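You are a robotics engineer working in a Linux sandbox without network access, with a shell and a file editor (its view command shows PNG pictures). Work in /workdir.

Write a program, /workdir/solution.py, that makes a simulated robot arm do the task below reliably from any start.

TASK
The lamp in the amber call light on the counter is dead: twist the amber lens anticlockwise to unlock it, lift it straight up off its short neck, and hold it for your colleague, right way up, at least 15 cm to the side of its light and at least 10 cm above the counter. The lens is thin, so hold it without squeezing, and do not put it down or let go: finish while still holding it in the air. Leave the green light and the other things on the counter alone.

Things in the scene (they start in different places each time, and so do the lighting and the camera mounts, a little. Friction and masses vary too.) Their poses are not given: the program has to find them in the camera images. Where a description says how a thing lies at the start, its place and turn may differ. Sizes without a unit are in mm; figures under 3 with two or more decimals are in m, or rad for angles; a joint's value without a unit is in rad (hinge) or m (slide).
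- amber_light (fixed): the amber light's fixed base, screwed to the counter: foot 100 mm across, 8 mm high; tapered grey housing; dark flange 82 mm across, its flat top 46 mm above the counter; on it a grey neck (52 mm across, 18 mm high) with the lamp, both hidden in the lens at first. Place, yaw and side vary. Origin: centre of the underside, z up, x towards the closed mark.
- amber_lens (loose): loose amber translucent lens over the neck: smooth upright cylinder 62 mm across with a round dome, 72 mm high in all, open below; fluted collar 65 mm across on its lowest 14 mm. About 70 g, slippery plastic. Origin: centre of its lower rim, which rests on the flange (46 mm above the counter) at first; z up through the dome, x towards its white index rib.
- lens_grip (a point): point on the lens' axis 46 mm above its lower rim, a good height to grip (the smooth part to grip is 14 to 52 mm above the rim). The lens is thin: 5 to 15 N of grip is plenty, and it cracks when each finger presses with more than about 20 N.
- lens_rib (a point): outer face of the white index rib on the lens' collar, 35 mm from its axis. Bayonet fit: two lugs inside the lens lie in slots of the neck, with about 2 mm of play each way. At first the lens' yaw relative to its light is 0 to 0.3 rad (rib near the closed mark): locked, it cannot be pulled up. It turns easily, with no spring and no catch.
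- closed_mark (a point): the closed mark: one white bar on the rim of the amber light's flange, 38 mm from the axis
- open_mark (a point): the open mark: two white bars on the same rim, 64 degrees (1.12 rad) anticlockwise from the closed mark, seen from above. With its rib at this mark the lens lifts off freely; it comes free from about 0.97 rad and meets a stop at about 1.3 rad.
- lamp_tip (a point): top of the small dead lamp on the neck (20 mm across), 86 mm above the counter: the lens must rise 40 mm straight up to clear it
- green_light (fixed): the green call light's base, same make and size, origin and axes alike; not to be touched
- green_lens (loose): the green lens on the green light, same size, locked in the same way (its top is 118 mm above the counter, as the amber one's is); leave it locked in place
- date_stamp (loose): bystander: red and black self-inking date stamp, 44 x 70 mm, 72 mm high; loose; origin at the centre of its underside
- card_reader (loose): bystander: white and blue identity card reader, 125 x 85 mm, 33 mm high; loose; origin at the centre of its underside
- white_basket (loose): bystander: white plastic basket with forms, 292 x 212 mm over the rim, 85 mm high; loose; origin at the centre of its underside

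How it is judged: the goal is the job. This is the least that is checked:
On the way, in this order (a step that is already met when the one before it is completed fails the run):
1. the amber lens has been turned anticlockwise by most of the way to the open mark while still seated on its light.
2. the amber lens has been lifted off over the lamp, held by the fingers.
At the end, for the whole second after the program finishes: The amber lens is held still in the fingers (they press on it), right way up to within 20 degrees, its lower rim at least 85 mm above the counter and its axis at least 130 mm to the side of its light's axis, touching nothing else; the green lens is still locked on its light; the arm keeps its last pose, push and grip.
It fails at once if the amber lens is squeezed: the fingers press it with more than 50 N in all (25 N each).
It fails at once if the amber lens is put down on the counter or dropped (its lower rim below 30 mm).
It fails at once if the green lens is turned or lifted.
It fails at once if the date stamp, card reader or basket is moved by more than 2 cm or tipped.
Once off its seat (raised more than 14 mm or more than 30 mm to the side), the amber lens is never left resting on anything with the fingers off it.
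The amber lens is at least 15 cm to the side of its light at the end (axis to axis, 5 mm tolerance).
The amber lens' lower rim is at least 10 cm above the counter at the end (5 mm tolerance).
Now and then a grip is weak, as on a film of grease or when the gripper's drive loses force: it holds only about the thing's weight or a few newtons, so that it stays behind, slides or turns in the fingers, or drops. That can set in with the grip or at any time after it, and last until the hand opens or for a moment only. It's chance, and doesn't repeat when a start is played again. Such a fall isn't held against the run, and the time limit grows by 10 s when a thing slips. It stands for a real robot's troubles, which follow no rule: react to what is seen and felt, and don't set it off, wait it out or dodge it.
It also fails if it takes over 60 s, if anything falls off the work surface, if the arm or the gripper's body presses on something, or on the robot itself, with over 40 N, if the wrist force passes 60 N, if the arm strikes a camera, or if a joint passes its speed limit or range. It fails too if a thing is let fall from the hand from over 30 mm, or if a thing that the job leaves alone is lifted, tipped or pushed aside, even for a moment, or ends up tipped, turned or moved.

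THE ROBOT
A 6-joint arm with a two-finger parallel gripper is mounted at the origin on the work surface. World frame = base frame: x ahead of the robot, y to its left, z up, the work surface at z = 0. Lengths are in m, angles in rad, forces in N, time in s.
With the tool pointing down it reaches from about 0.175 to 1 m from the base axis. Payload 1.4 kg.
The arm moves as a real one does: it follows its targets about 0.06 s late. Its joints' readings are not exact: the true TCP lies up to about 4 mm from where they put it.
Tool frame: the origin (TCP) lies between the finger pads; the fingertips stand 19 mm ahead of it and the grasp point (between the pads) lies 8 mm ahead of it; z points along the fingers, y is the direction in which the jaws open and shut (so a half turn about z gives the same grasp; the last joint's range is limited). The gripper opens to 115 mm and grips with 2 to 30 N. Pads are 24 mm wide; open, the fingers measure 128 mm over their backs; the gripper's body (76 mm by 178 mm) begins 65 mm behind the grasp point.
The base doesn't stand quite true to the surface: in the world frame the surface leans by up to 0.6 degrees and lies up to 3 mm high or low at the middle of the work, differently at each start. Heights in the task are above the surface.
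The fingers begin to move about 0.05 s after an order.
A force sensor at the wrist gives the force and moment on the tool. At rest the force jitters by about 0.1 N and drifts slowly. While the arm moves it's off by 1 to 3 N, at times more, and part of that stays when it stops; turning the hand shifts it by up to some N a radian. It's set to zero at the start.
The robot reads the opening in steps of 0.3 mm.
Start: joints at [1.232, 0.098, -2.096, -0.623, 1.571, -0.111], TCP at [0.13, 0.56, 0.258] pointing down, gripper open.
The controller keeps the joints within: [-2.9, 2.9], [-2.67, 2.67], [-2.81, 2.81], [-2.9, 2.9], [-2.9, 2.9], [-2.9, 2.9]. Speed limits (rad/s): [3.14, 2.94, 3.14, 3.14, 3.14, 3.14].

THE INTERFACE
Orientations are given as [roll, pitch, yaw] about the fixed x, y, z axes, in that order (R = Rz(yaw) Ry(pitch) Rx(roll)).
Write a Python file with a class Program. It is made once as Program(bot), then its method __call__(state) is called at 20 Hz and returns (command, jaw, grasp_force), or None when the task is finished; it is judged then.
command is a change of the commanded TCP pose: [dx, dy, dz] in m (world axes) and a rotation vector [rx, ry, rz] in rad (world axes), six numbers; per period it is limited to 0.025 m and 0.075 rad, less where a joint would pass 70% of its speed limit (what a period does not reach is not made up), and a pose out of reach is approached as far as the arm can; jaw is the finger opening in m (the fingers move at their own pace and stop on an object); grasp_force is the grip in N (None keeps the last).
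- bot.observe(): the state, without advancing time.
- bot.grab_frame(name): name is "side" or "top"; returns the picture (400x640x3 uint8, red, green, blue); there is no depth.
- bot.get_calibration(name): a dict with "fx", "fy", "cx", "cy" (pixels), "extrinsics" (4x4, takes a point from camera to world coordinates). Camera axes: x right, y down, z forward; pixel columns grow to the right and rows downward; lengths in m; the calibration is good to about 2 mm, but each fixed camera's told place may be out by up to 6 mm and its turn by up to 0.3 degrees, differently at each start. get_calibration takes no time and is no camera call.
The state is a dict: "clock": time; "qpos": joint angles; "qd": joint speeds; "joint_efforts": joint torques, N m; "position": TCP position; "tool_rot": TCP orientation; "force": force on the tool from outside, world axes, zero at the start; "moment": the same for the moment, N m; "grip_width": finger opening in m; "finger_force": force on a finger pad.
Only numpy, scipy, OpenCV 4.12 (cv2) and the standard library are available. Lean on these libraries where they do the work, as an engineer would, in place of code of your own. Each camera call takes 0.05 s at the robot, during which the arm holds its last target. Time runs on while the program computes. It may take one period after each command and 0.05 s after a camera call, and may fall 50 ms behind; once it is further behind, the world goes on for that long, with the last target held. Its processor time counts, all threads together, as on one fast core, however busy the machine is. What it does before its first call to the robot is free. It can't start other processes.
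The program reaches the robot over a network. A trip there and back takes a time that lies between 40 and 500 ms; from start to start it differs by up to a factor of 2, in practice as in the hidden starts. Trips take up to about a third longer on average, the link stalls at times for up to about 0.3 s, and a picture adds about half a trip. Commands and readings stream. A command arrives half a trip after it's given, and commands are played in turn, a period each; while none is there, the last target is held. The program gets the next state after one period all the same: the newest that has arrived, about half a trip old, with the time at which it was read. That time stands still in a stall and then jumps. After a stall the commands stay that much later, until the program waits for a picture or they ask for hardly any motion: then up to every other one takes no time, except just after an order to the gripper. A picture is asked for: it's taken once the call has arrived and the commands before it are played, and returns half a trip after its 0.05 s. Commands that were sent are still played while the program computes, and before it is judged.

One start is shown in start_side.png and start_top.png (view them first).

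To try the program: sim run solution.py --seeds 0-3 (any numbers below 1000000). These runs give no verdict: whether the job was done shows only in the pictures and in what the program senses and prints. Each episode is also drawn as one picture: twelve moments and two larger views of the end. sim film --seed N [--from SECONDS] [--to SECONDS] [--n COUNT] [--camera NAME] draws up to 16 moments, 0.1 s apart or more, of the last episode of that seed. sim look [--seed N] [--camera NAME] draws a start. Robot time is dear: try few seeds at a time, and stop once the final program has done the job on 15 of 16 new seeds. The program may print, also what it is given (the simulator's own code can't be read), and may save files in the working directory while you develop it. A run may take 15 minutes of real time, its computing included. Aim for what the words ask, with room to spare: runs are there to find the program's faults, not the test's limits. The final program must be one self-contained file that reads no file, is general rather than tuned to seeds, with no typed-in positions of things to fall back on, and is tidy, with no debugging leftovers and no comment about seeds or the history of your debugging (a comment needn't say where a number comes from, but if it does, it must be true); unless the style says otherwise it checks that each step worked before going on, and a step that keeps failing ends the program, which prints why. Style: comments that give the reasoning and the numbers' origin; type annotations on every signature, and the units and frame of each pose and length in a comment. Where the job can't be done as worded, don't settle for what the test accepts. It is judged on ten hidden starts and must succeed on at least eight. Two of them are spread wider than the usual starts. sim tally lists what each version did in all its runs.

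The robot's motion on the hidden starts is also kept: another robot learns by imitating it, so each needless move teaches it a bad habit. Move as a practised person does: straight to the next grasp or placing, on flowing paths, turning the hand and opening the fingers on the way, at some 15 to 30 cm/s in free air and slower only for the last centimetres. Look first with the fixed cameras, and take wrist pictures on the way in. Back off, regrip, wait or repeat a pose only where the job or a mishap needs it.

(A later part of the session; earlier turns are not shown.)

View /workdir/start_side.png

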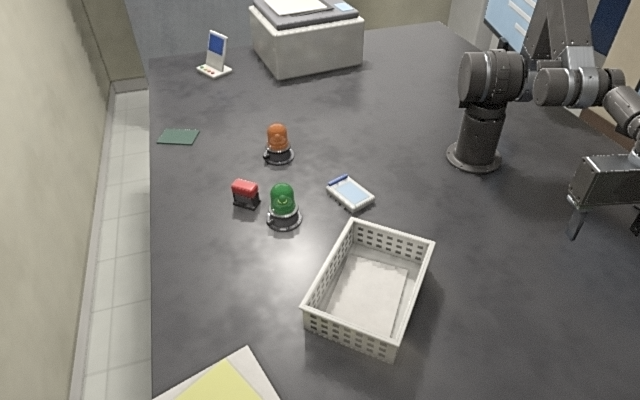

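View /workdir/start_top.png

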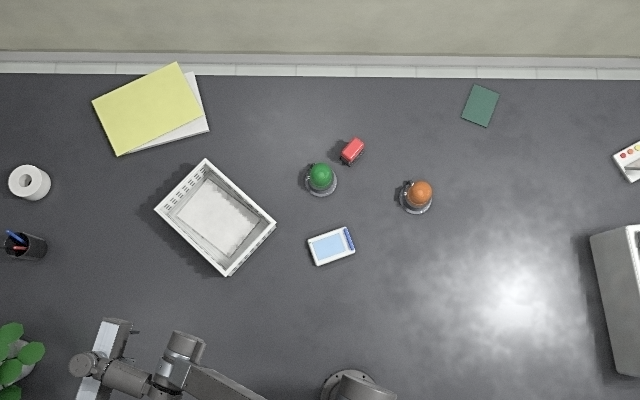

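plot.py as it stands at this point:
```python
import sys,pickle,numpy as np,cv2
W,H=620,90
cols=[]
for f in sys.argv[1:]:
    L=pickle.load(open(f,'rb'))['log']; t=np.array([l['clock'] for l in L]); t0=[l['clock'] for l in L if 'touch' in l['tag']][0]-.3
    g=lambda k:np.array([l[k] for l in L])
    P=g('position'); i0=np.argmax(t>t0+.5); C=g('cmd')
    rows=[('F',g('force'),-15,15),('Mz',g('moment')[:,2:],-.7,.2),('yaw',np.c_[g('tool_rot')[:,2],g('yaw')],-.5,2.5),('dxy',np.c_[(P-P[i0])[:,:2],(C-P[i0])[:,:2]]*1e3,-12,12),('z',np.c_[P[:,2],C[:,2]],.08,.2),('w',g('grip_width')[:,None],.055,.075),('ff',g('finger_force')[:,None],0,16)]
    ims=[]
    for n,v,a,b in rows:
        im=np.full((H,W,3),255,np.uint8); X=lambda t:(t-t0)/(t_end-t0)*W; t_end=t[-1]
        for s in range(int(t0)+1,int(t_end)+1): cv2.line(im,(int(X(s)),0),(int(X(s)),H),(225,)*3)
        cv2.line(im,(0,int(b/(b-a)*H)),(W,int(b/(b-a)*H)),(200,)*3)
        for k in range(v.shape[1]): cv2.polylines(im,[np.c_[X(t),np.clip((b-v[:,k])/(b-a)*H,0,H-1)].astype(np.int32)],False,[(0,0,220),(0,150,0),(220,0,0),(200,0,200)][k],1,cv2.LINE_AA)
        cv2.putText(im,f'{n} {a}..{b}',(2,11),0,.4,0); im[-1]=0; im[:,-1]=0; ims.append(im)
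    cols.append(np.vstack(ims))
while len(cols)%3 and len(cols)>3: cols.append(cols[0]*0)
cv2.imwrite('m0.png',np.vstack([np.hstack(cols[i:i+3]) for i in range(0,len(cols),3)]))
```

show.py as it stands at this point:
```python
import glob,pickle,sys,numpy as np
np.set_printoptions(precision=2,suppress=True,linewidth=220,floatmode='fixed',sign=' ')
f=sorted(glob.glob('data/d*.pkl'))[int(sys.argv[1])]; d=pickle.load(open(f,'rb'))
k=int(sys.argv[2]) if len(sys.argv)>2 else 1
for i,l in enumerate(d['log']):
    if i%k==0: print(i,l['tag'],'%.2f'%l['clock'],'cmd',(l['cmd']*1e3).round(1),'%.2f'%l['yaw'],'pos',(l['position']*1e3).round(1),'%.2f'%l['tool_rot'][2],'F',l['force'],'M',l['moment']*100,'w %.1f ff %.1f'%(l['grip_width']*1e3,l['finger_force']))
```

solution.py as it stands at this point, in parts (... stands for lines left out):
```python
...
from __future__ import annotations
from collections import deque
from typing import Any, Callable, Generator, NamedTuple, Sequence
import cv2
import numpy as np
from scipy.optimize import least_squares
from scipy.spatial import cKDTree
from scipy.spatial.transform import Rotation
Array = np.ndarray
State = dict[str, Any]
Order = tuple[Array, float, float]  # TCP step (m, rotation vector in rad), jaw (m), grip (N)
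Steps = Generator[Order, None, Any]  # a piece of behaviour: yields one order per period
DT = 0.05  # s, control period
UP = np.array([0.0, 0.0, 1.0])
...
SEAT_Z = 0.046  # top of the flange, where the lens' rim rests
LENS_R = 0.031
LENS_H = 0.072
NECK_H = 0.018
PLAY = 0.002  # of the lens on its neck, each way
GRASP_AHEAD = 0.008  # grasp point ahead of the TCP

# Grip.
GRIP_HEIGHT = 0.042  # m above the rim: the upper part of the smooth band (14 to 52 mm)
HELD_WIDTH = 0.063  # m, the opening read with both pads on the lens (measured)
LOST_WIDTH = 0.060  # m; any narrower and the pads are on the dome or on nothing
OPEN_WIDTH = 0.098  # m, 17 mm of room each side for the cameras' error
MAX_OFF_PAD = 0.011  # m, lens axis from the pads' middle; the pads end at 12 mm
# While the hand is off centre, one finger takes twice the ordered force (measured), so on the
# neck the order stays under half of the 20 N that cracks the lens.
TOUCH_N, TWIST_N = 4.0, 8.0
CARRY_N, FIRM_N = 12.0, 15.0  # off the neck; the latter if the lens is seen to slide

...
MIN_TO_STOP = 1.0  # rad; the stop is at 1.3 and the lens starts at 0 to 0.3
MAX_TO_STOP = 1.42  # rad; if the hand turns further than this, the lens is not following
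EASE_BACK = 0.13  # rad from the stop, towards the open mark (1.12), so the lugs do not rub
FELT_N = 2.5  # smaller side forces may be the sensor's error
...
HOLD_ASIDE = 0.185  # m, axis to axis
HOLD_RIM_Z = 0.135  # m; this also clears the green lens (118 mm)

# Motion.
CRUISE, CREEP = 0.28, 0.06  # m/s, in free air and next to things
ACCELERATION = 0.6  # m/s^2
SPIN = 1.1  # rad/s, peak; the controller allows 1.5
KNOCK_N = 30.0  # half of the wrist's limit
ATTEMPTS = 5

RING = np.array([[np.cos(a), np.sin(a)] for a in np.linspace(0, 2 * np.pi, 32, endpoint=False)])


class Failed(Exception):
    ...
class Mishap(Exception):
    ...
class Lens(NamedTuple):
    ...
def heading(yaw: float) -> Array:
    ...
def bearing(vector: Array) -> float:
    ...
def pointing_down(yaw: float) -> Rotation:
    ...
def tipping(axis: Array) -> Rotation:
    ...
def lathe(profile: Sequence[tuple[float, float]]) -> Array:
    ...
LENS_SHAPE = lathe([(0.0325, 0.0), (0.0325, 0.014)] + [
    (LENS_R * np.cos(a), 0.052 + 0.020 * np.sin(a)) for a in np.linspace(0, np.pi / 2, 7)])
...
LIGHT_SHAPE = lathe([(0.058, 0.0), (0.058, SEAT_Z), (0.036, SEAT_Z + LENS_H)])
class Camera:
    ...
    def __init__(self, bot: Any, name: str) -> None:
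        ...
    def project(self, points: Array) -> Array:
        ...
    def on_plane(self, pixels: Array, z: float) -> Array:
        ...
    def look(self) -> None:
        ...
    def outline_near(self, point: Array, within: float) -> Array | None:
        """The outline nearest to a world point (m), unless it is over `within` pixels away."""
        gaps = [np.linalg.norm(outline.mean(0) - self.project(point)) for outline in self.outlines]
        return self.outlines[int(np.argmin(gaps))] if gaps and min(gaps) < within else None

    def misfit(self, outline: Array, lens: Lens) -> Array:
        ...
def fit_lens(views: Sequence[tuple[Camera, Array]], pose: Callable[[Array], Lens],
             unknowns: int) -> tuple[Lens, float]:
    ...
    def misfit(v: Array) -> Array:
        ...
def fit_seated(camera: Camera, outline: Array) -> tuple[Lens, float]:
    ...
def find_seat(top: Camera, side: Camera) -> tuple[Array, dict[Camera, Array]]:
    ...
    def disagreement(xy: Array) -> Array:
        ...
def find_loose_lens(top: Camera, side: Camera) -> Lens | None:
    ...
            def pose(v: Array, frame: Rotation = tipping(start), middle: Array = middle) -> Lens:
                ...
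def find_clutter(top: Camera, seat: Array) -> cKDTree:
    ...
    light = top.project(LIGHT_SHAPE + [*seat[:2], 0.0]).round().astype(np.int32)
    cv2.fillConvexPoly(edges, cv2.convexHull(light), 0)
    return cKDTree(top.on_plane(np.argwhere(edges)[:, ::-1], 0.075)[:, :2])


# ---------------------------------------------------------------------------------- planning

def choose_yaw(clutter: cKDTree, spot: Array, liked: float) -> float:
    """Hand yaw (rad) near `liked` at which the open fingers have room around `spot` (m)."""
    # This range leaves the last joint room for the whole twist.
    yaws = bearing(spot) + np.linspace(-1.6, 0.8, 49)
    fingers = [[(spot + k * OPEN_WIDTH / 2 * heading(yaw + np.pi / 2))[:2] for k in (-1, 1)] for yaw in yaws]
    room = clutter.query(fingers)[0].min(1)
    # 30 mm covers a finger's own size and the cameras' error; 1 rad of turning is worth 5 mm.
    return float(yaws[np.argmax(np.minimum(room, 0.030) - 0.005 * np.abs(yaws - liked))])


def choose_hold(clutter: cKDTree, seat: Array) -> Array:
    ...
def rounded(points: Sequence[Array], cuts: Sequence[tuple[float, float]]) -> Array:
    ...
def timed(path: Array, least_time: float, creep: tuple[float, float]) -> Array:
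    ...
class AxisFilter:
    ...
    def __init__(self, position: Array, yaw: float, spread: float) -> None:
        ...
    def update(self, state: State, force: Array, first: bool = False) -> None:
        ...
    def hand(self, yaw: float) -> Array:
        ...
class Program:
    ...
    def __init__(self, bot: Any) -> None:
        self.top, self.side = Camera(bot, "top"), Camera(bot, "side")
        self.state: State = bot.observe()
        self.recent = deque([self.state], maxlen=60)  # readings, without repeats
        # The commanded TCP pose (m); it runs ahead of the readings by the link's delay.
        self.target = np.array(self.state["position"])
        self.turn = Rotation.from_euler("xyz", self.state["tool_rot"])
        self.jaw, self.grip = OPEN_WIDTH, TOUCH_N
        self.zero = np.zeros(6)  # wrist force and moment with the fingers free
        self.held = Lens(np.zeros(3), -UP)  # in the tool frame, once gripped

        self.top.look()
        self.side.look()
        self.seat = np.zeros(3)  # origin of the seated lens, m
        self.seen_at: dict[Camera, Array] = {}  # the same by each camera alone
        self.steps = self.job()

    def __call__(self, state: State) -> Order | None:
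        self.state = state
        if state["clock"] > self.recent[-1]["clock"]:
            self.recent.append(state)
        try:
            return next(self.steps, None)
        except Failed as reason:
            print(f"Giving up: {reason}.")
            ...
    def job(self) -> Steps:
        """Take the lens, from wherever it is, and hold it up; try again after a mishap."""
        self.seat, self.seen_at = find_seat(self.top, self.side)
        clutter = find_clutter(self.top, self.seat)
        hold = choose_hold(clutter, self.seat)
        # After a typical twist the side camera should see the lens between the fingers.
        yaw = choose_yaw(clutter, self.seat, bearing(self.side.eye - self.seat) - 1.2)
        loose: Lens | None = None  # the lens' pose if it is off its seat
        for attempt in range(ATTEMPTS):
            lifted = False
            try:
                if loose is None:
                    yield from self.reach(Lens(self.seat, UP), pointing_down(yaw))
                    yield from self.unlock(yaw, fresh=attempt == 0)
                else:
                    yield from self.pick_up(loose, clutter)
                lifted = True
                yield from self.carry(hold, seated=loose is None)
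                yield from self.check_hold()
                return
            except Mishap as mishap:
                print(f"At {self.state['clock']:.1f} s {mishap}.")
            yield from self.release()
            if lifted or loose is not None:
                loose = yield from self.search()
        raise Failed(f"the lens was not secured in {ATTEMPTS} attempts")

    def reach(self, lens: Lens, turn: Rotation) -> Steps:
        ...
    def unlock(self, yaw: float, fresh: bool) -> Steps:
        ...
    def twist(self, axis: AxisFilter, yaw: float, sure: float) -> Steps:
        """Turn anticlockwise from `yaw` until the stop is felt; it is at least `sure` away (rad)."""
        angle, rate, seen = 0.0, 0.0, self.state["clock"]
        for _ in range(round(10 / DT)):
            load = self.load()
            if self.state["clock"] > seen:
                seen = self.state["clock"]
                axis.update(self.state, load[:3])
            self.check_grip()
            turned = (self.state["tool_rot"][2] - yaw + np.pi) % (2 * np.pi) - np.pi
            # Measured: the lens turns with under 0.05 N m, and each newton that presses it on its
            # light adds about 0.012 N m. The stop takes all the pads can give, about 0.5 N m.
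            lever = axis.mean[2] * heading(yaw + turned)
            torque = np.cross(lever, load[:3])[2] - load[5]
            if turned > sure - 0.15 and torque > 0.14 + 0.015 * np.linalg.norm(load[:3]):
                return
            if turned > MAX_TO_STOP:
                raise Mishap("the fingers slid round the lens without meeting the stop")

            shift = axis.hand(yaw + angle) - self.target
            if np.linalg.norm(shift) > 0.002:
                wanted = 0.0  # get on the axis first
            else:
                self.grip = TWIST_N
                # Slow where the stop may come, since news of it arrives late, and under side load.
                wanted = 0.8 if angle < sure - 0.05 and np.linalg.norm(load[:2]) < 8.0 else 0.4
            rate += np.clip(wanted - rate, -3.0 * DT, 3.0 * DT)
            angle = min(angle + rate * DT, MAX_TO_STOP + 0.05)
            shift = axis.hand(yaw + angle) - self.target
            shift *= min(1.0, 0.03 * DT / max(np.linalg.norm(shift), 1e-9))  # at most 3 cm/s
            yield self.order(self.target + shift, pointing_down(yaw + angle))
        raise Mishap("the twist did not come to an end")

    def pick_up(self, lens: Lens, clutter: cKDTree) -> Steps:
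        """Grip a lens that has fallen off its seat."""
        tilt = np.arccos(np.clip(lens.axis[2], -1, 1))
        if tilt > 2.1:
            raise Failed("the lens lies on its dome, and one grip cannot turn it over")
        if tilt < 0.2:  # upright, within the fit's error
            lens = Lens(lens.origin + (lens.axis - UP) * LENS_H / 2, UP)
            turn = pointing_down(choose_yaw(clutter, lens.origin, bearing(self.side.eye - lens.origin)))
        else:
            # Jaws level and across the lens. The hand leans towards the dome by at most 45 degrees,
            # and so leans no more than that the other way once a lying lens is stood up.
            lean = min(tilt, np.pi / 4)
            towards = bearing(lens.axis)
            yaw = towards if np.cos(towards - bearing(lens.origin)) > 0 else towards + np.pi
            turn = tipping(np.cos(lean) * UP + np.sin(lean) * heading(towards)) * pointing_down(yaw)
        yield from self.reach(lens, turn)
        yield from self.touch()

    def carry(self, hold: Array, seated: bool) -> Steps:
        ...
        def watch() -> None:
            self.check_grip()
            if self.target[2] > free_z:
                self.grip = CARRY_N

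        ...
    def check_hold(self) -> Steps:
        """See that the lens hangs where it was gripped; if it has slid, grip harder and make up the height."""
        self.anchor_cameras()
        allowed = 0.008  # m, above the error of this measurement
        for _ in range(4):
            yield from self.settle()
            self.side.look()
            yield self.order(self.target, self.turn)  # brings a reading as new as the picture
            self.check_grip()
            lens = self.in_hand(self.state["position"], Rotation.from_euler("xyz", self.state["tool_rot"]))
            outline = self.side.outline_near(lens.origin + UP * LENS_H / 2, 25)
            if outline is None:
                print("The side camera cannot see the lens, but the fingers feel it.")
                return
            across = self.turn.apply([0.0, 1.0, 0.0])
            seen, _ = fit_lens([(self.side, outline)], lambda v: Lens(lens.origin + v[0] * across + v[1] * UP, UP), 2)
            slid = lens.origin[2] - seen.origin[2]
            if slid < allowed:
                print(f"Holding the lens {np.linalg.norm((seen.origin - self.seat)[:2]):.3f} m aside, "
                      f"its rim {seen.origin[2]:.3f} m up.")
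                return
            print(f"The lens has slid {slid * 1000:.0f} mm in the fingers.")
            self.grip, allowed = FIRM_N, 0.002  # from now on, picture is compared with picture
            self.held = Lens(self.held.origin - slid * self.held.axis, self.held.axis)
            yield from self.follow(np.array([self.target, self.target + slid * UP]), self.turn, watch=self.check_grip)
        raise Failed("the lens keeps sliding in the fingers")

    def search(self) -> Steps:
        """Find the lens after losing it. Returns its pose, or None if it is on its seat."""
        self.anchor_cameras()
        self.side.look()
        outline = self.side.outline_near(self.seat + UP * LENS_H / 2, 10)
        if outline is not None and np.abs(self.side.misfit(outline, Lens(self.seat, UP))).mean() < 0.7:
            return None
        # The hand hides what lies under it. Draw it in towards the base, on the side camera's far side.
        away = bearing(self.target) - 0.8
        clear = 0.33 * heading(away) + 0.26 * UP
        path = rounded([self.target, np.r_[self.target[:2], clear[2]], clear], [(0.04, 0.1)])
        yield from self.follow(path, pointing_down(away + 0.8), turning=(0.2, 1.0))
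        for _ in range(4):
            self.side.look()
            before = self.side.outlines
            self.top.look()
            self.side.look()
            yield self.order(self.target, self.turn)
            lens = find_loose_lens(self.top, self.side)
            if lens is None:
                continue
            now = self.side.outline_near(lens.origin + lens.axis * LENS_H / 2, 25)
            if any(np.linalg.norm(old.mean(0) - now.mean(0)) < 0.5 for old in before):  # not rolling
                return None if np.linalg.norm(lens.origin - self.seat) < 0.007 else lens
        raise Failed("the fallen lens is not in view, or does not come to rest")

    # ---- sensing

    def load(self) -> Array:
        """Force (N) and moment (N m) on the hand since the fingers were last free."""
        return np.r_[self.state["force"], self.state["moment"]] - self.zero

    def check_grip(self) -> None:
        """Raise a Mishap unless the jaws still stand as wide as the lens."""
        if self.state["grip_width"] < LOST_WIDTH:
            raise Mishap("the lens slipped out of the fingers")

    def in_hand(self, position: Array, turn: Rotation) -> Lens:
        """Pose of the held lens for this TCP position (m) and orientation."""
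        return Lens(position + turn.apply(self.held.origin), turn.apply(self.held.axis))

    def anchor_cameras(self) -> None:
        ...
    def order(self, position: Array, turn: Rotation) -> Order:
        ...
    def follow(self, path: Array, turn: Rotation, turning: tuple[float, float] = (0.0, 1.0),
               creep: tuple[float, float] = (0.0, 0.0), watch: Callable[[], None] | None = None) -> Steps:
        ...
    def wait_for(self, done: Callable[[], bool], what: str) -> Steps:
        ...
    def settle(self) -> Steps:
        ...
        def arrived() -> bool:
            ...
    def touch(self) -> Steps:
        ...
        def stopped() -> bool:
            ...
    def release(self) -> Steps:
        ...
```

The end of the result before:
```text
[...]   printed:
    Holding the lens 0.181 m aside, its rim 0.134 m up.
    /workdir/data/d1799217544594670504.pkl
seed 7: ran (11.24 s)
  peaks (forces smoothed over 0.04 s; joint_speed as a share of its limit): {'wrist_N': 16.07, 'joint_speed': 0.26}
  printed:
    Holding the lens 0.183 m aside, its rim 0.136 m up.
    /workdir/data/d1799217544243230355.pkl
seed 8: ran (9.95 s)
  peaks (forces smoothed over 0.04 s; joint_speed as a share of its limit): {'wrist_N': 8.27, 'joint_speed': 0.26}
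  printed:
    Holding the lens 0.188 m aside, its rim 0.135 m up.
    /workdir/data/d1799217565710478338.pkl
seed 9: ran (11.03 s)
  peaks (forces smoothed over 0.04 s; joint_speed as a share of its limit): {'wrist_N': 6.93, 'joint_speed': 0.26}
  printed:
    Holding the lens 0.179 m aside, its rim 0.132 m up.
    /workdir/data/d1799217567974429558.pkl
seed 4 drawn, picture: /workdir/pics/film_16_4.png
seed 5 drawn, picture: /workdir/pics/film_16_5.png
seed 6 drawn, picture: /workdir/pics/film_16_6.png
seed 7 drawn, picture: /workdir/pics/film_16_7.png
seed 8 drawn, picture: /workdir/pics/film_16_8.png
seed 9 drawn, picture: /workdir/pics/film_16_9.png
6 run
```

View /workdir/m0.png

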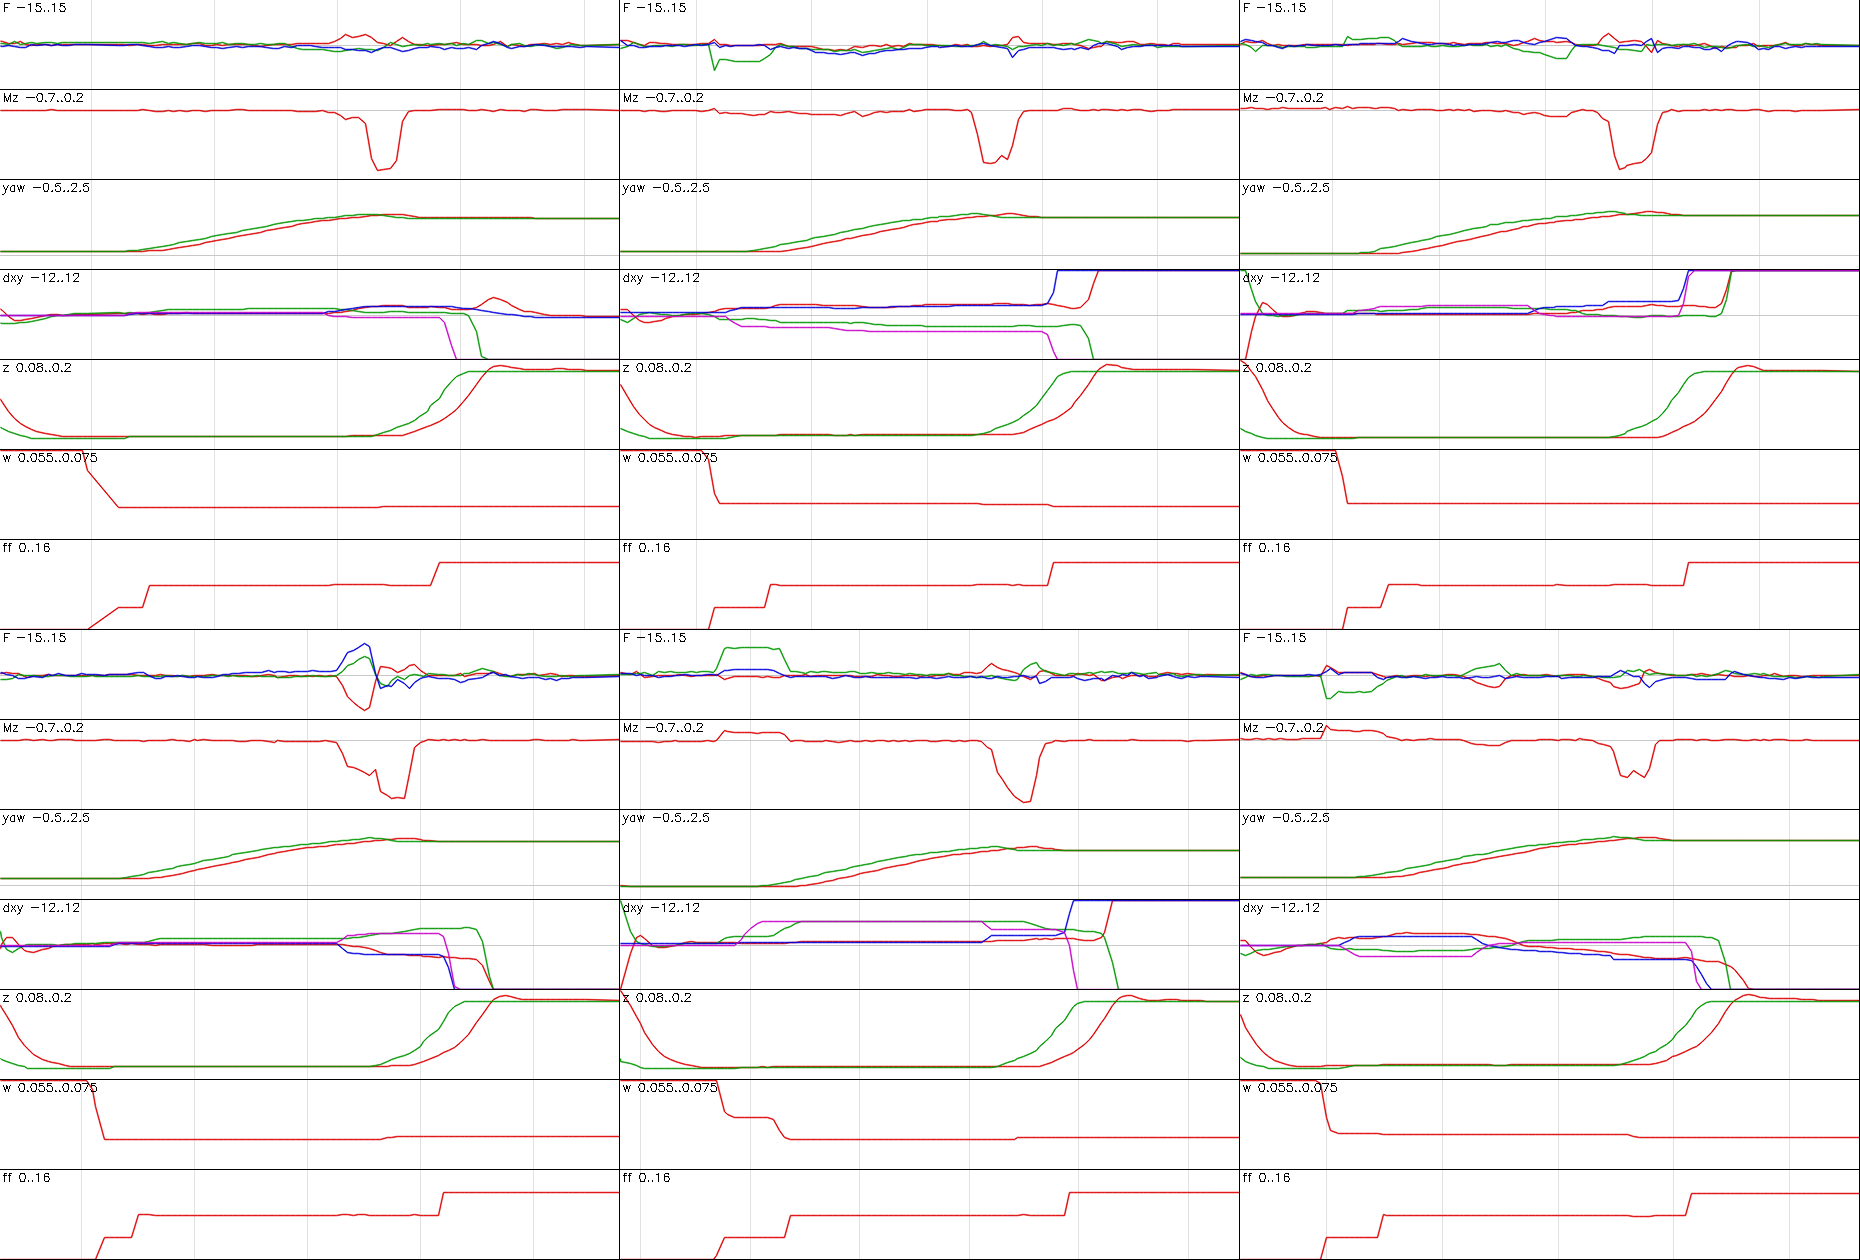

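```bash
cd /workdir; sed -i 's/torque > 0.14 + 0.015/torque > 0.11 + 0.015/' solution.py
cat > inj.tpl <<'E'

_Q=Program
class Program(_Q):
    n=0; done=False
    def order(s,p,t):
        c=super().order(p,t)
        g=s.steps; names=[]
        import sys
        f=sys._getframe()
        while f: names.append(f.f_code.co_name); f=f.f_back
        mode='MODE'
        if s.done: return c
        if mode=='twist':
            if 'twist' in names:
                s.n+=1
                if s.n>14: return c[0],.078,c[2]
            elif s.n: s.done=True
            return c
        if 'carry' in names or s.n:
            d=np.linalg.norm((s.target-s.seat)[:2])
            trig={'stay':True,'low':s.target[2]>.125,'top':d>.02,'mid':d>.11,'end':d>.17}[mode]
            if trig or s.n:
                s.n+=1
                if s.n>(14 if mode=='stay' else 7): s.done=True
                return c[0],.069,c[2]
        return c
E
i=10; for m in twist stay low mid; do sed "s/MODE/$m/" inj.tpl > inj_$m.txt; cat solution.py inj_$m.txt wrap.txt > dev_$m.py; sim run dev_$m.py --seeds $i; i=$((i+1)); done | tee out.txt; python3 plot.py $(grep -o '/workdir/data/.*pkl' out.txt)
```

View /workdir/m0.png

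```text
seed 10: ran (16.04 s)
  peaks (forces smoothed over 0.04 s; joint_speed as a share of its limit): {'wrist_N': 5.44, 'joint_speed': 0.35}
  printed:
    At 7.1 s the fingers slid round the lens without meeting the stop.
    Holding the lens 0.181 m aside, its rim 0.133 m up.
    /workdir/data/d1799217627625472011.pkl
seed 10 drawn, picture: /workdir/pics/film_17_10.png
1 run
seed 11: ran (22.37 s)
  peaks (forces smoothed over 0.04 s; joint_speed as a share of its limit): {'wrist_N': 6.25, 'joint_speed': 0.35}
  printed:
    At 7.0 s the lens slipped out of the fingers.
    At 14.3 s the fingers slid round the lens without meeting the stop.
    Holding the lens 0.185 m aside, its rim 0.136 m up.
    /workdir/data/d1799217655691309576.pkl
seed 11 drawn, picture: /workdir/pics/film_18_11.png
1 run
seed 12: ran (17.22 s)
  peaks (forces smoothed over 0.04 s; joint_speed as a share of its limit): {'wrist_N': 17.99, 'joint_speed': 0.37}
  printed:
    At 8.9 s the lens slipped out of the fingers.
    Holding the lens 0.193 m aside, its rim 0.133 m up.
    /workdir/data/d1799217724377051072.pkl
seed 12 drawn, picture: /workdir/pics/film_19_12.png
1 run
seed 13: ran (21.29 s)
  peaks (forces smoothed over 0.04 s; joint_speed as a share of its limit): {'wrist_N': 4.69, 'joint_speed': 0.28}
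  printed:
    At 9.4 s the lens slipped out of the fingers.
    Holding the lens 0.183 m aside, its rim 0.132 m up.
    /workdir/data/d1799217760759378038.pkl
seed 13 drawn, picture: /workdir/pics/film_20_13.png
1 run
```

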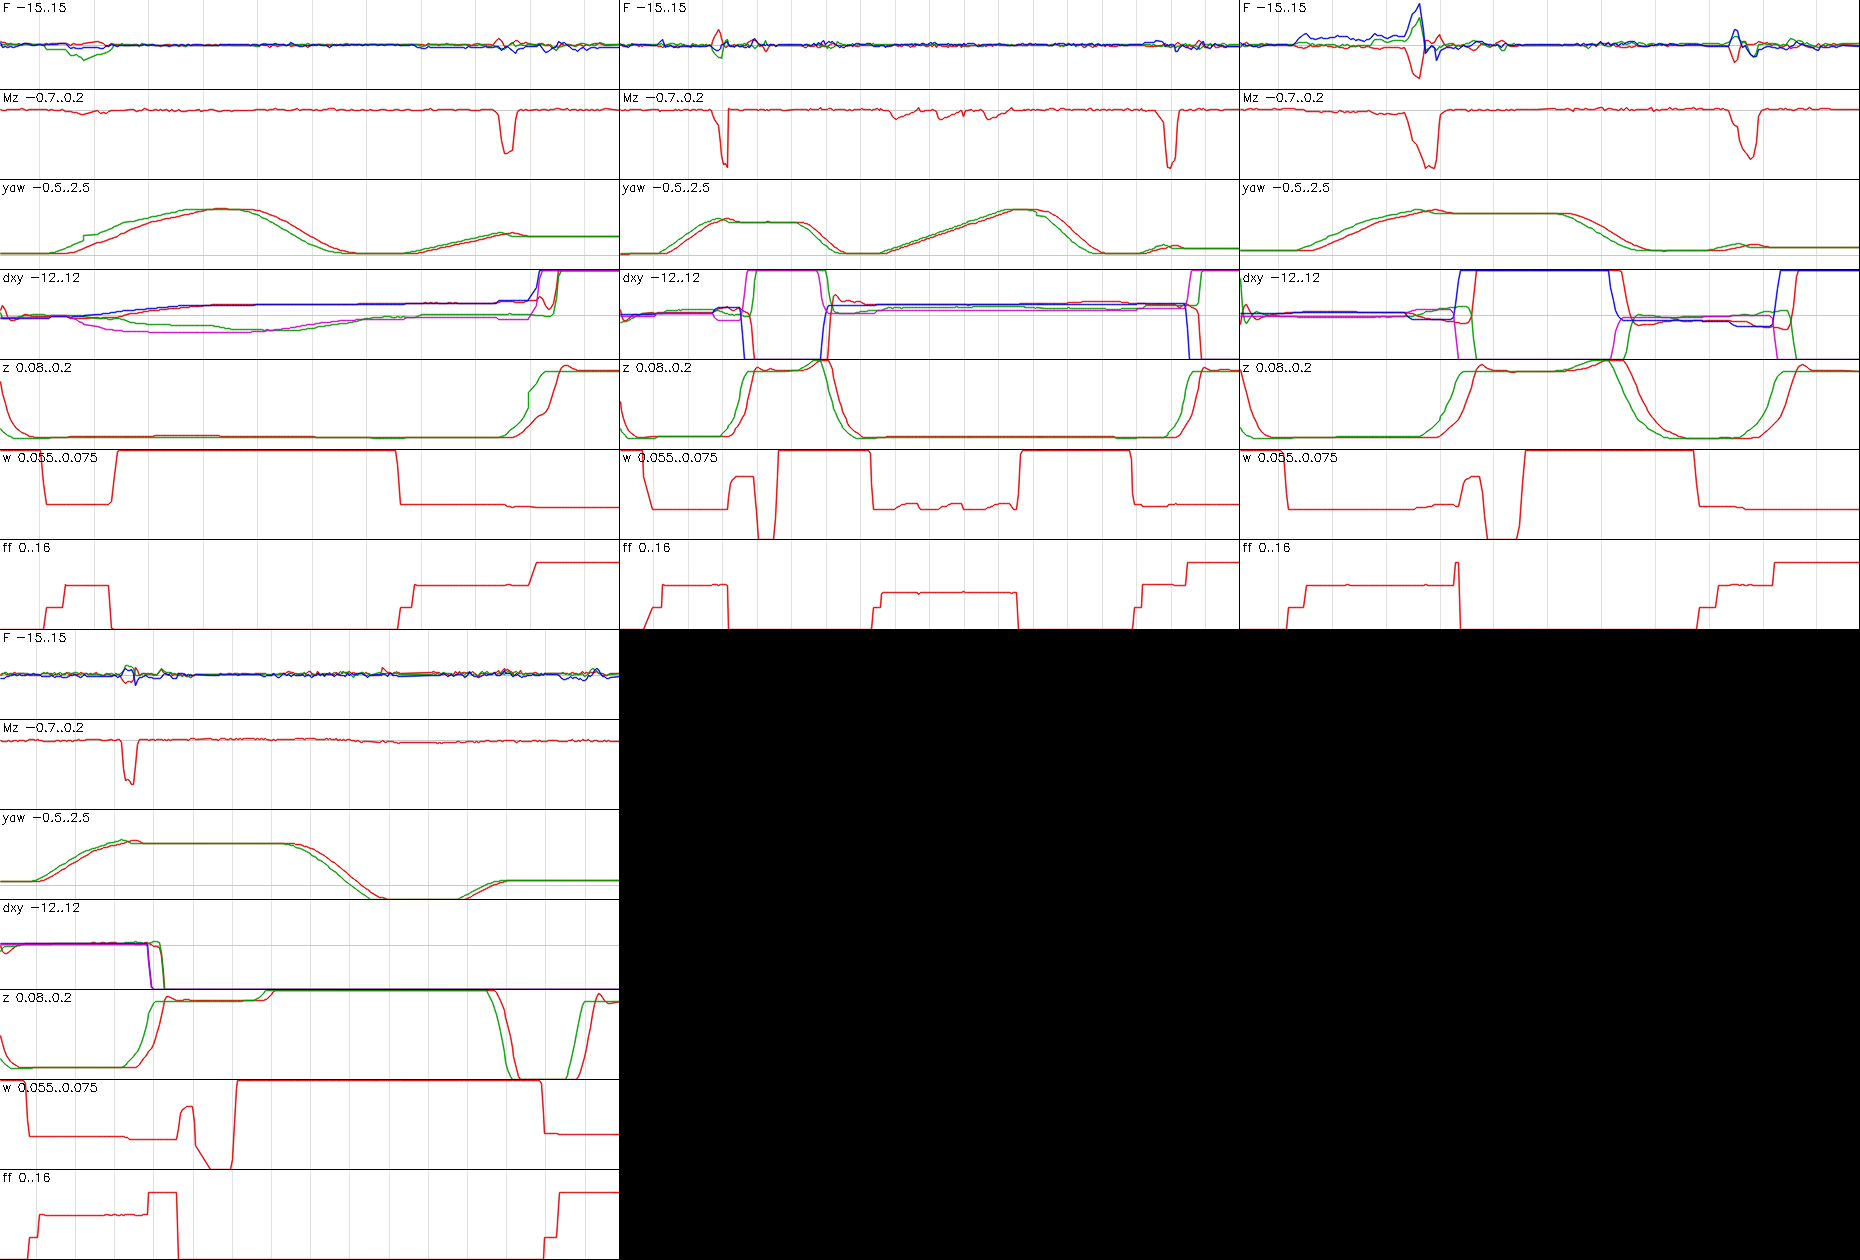

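View /workdir/pics/film_20_13.png

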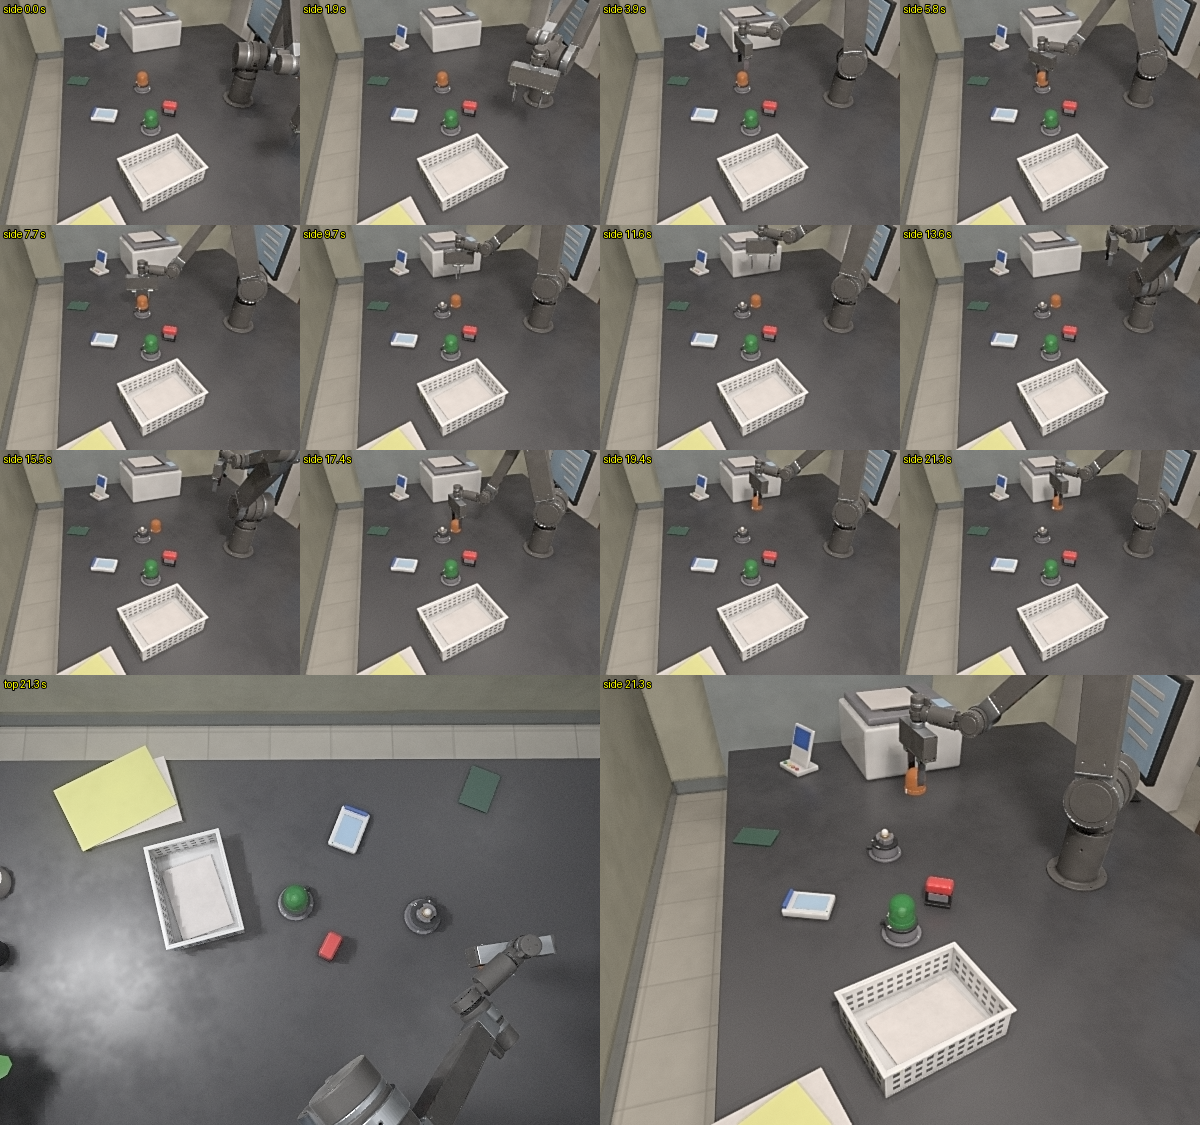

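```bash
cd /workdir; python3 - <<'E'
s=open('solution.py').read()
def rep(a,b,n=1):
    global s
    assert s.count(a)==n,(a,s.count(a))
    s=s.replace(a,b)
rep('''        """The outline nearest to a world point (m), unless it is over `within` pixels away."""
        gaps = [np.linalg.norm(outline.mean(0) - self.project(point)) for outline in self.outlines]
        return self.outlines[int(np.argmin(gaps))] if gaps and min(gaps) < within else None
''','''        """The outlines `within` so many pixels of a world point (m), joined, as a finger can split one."""
        near = [o for o in self.outlines if np.linalg.norm(o.mean(0) - self.project(point)) < within]
        return np.vstack(near) if near else None
''')
rep('''LOST_WIDTH = 0.060  # m; any narrower and the pads are on the dome or on nothing
''','''FULL_WIDTH = 0.060  # m; any narrower and the pads are not squarely on the smooth band
LOST_WIDTH = 0.045  # m; the dome is too steep to be held where it is this narrow
''')
rep('''    def check_grip(self) -> None:
        """Raise a Mishap unless the jaws still stand as wide as the lens."""
        if self.state["grip_width"] < LOST_WIDTH:
            raise Mishap("the lens slipped out of the fingers")
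''','''    def check_grip(self, least: float = LOST_WIDTH) -> None:
        """Raise a Mishap if the jaws have closed to less than `least` (m)."""
        if self.state["grip_width"] < least:
            raise Mishap("the lens is not between the pads")
''')
rep('''            self.check_grip()
            turned''','''            self.check_grip(FULL_WIDTH)
            turned''')
rep('''close")
        self.check_grip()''','''close")
        self.check_grip(FULL_WIDTH)''')
rep('''def choose_yaw(clutter: cKDTree, spot: Array, liked: float) -> float:
    """Hand yaw (rad) near `liked` at which the open fingers have room around `spot` (m)."""
    # This range leaves the last joint room for the whole twist.
    yaws = bearing(spot) + np.linspace(-1.6, 0.8, 49)
''','''def choose_yaw(clutter: cKDTree, spot: Array, liked: float, twist: float) -> float:
    """Hand yaw near `liked` at which the open fingers have room around `spot` (m).

    The last joint must have range left to turn on by `twist`. Angles in rad.
    """
    yaws = bearing(spot) + np.arange(-1.6, WRIST_YAW - twist, 0.05)
''')
rep("bearing(self.side.eye - self.seat) - 1.2)","bearing(self.side.eye - self.seat) - 1.2, MAX_TO_STOP)")
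rep("bearing(self.side.eye - lens.origin)))","bearing(self.side.eye - lens.origin), 0.0))")
rep("KNOCK_N = 30.0","WRIST_YAW = 2.3  # rad, most hand yaw past the arm's bearing; the last joint ends at 2.9\nKNOCK_N = 30.0")
rep('''        yield from self.follow(path, pointing_down(away + 0.8), turning=(0.2, 1.0))
''','''        yaw = min(self.turn.as_euler("xyz")[2], away + WRIST_YAW)
        yield from self.follow(path, pointing_down(yaw), turning=(0.2, 1.0))
''')
rep('''            if any(np.linalg.norm(old.mean(0) - now.mean(0)) < 0.5 for old in before):  # not rolling
''','''            if any(np.linalg.norm(old.mean(0) - now.mean(0)) < 0.5 for old in before):  # not rolling
''')
rep('''            self.side.look()
            before = self.side.outlines
            self.top.look()
            self.side.look()
            yield self.order(self.target, self.turn)
            lens = find_loose_lens(self.top, self.side)
            if lens is None:
                continue
            now = self.side.outline_near(lens.origin + lens.axis * LENS_H / 2, 25)
            if any(np.linalg.norm(old.mean(0) - now.mean(0)) < 0.5 for old in before):  # not rolling
                return''','''            self.top.look()
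            before = [outline.mean(0) for outline in self.top.outlines]
            self.side.look()
            self.top.look()
            still = any(np.linalg.norm(o.mean(0) - old) < 0.5 for o in self.top.outlines for old in before)
            lens = find_loose_lens(self.top, self.side) if still else None  # it may be rolling
            yield self.order(self.target, self.turn)
            if lens is not None:
                return''')
open('solution.py','w').write(s)
E
mkdir -p looks; for s in $(seq 500 539); do for c in top side; do f=$(sim look --seed $s --camera $c | awk '{print $2}'); mv $f looks/${s}_$c.png; done; done
cat > vt.py <<'E'
import solution as S,glob,pickle,cv2,numpy as np,time
d=pickle.load(open(sorted(glob.glob('data/d*.pkl'))[0],'rb'))
class B:
    def get_calibration(s,n): return d[n+'_cal']
    def grab_frame(s,n): return cv2.imread(f'looks/{s.k}_{n}.png')[...,::-1].copy()
b=B(); T=[]
for k in range(500,540):
    b.k=k; t,s=S.Camera(b,'top'),S.Camera(b,'side'); t.look(); s.look()
    ft=[S.fit_seated(t,o) for o in t.outlines]; fs=[S.fit_seated(s,o) for o in s.outlines]
    seat=min(ft,key=lambda f:f[1])[0].origin; cl=S.find_clutter(t,seat); h=S.choose_hold(cl,seat); y=S.choose_yaw(cl,seat,S.bearing(s.eye-seat)-1.2,1.42)
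    print(k,[round(f[1],2) for f in ft],[round(f[1],2) for f in fs],seat[:2].round(2),'yaw %.2f'%y,'near %.3f hold room %.3f'%(cl.query(seat[:2])[0],cl.query(h[:2])[0]))
    im=t.image[...,::-1].copy()
    for p in t.project(np.c_[cl.data,np.full(len(cl.data),.075)]).round().astype(int): im[p[1],p[0]]=(255,255,0)
    cv2.line(im,*[tuple(t.project(np.r_[p[:2],.05]).astype(int)) for p in (seat,h)],(0,0,255),2)
    for q in(-1,1): cv2.circle(im,tuple(t.project(seat+[0,0,.035]+q*.052*S.heading(y+np.pi/2)).astype(int)),3,(255,0,255),-1)
    T.append(im[60:340,180:540])
cv2.imwrite('m0.png',np.vstack([np.hstack(T[i:i+5]) for i in range(0,25,5)]))
E
python3 vt.py
```

View /workdir/m0.png

```text
500 [0.3] [9.51, 0.16] [ 0.64 -0.07] yaw 0.19 near 0.084 hold room 0.202
501 [0.23] [0.24] [0.56 0.11] yaw 0.10 near 0.060 hold room 0.182
502 [0.13] [14.77, 0.77] [ 0.48 -0.14] yaw 0.06 near 0.184 hold room 0.367
503 [0.14] [43.35, 0.18] [ 0.67 -0.18] yaw 0.24 near 0.219 hold room 0.306
504 [0.25] [5.98, 0.15] [0.57 0.2 ] yaw 0.04 near 0.095 hold room 0.184
505 [0.16] [13.29, 0.18] [ 0.64 -0.16] yaw 0.20 near 0.235 hold room 0.211
506 [0.13] [51.5, 0.54] [0.52 0.26] yaw 0.01 near 0.053 hold room 0.154
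507 [0.34] [39.69, 0.28] [0.44 0.15] yaw -0.07 near 0.135 hold room 0.132
508 [0.45] [66.08, 13.69, 0.89] [ 0.43 -0.11] yaw 0.04 near 0.120 hold room 0.304
509 [0.19] [51.46, 0.64, 13.42] [ 0.5  -0.31] yaw 0.14 near 0.284 hold room 0.362
510 [0.33] [13.69, 0.53] [0.6  0.28] yaw 0.08 near 0.109 hold room 0.145
511 [0.23] [13.34, 0.23] [0.54 0.25] yaw 0.18 near 0.052 hold room 0.193
512 [0.57] [0.33] [0.57 0.32] yaw 0.36 near 0.054 hold room 0.192
513 [0.22] [4.37, 0.35] [ 0.47 -0.11] yaw 0.06 near 0.126 hold room 0.311
514 [0.26] [54.77, 5.2, 0.38] [0.64 0.18] yaw 0.18 near 0.087 hold room 0.074
515 [0.23] [0.25] [ 0.49 -0.2 ] yaw 0.11 near 0.122 hold room 0.291
516 [0.32] [3.54, 0.26] [ 0.51 -0.12] yaw 0.12 near 0.065 hold room 0.194
517 [0.27] [0.92, 0.86, 0.36, 3.13, 0.93] [ 0.6  -0.13] yaw 0.19 near 0.106 hold room 0.227
518 [0.24] [5.37, 12.25, 4.18, 0.24] [0.67 0.21] yaw 0.20 near 0.127 hold room 0.117
519 [11.05, 0.51] [1.01, 76.55, 6.06, 0.39] [0.43 0.1 ] yaw -0.06 near 0.083 hold room 0.200
520 [0.55] [3.7, 0.47] [0.59 0.11] yaw 0.13 near 0.107 hold room 0.171
521 [0.28] [11.74, 0.27] [ 0.53 -0.18] yaw 0.12 near 0.094 hold room 0.279
522 [0.3] [3.92, 0.4] [ 0.55 -0.12] yaw 0.14 near 0.096 hold room 0.259
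523 [0.48] [5.15, 0.22] [ 0.61 -0.16] yaw 0.20 near 0.172 hold room 0.279
524 [0.21] [3.21, 0.19] [ 0.59 -0.15] yaw 0.20 near 0.138 hold room 0.307
525 [0.11] [0.33, 11.45] [ 0.62 -0.23] yaw 0.19 near 0.149 hold room 0.231
526 [0.27] [2.24, 87.79, 0.27] [0.67 0.23] yaw 0.19 near 0.096 hold room 0.198
527 [0.19] [9.68, 0.44] [ 0.65 -0.06] yaw 0.21 near 0.059 hold room 0.204
528 [0.42] [5.55, 0.2] [0.52 0.23] yaw 0.02 near 0.069 hold room 0.130
529 [0.22] [9.99, 0.25] [0.61 0.12] yaw 0.15 near 0.159 hold room 0.161
530 [0.2] [0.23, 8.64] [ 0.62 -0.19] yaw 0.21 near 0.112 hold room 0.266
531 [0.27] [44.0, 15.17, 0.31] [0.49 0.2 ] yaw -0.01 near 0.143 hold room 0.215
532 [0.16] [98.05, 13.04, 0.36] [0.4  0.26] yaw -0.17 near 0.079 hold room 0.132
533 [0.49] [39.74, 0.21] [0.56 0.32] yaw 0.97 near 0.055 hold room 0.174
534 [0.19] [5.77, 0.18] [0.52 0.37] yaw -0.03 near 0.075 hold room 0.238
535 [0.17] [15.1, 0.56] [0.58 0.21] yaw 0.05 near 0.115 hold room 0.202
536 [0.22] [51.13, 0.32, 13.88] [ 0.54 -0.32] yaw 0.17 near 0.082 hold room 0.235
537 [0.27] [14.87, 0.81] [0.56 0.21] yaw 0.06 near 0.156 hold room 0.228
538 [56.16, 76.45, 0.41] [8.18, 15.71, 0.58, 49.18] [0.52 0.21] yaw 0.03 near 0.148 hold room 0.226
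539 [0.26] [0.81, 73.04, 11.42, 0.23] [ 0.52 -0.12] yaw 0.12 near 0.173 hold room 0.342
```

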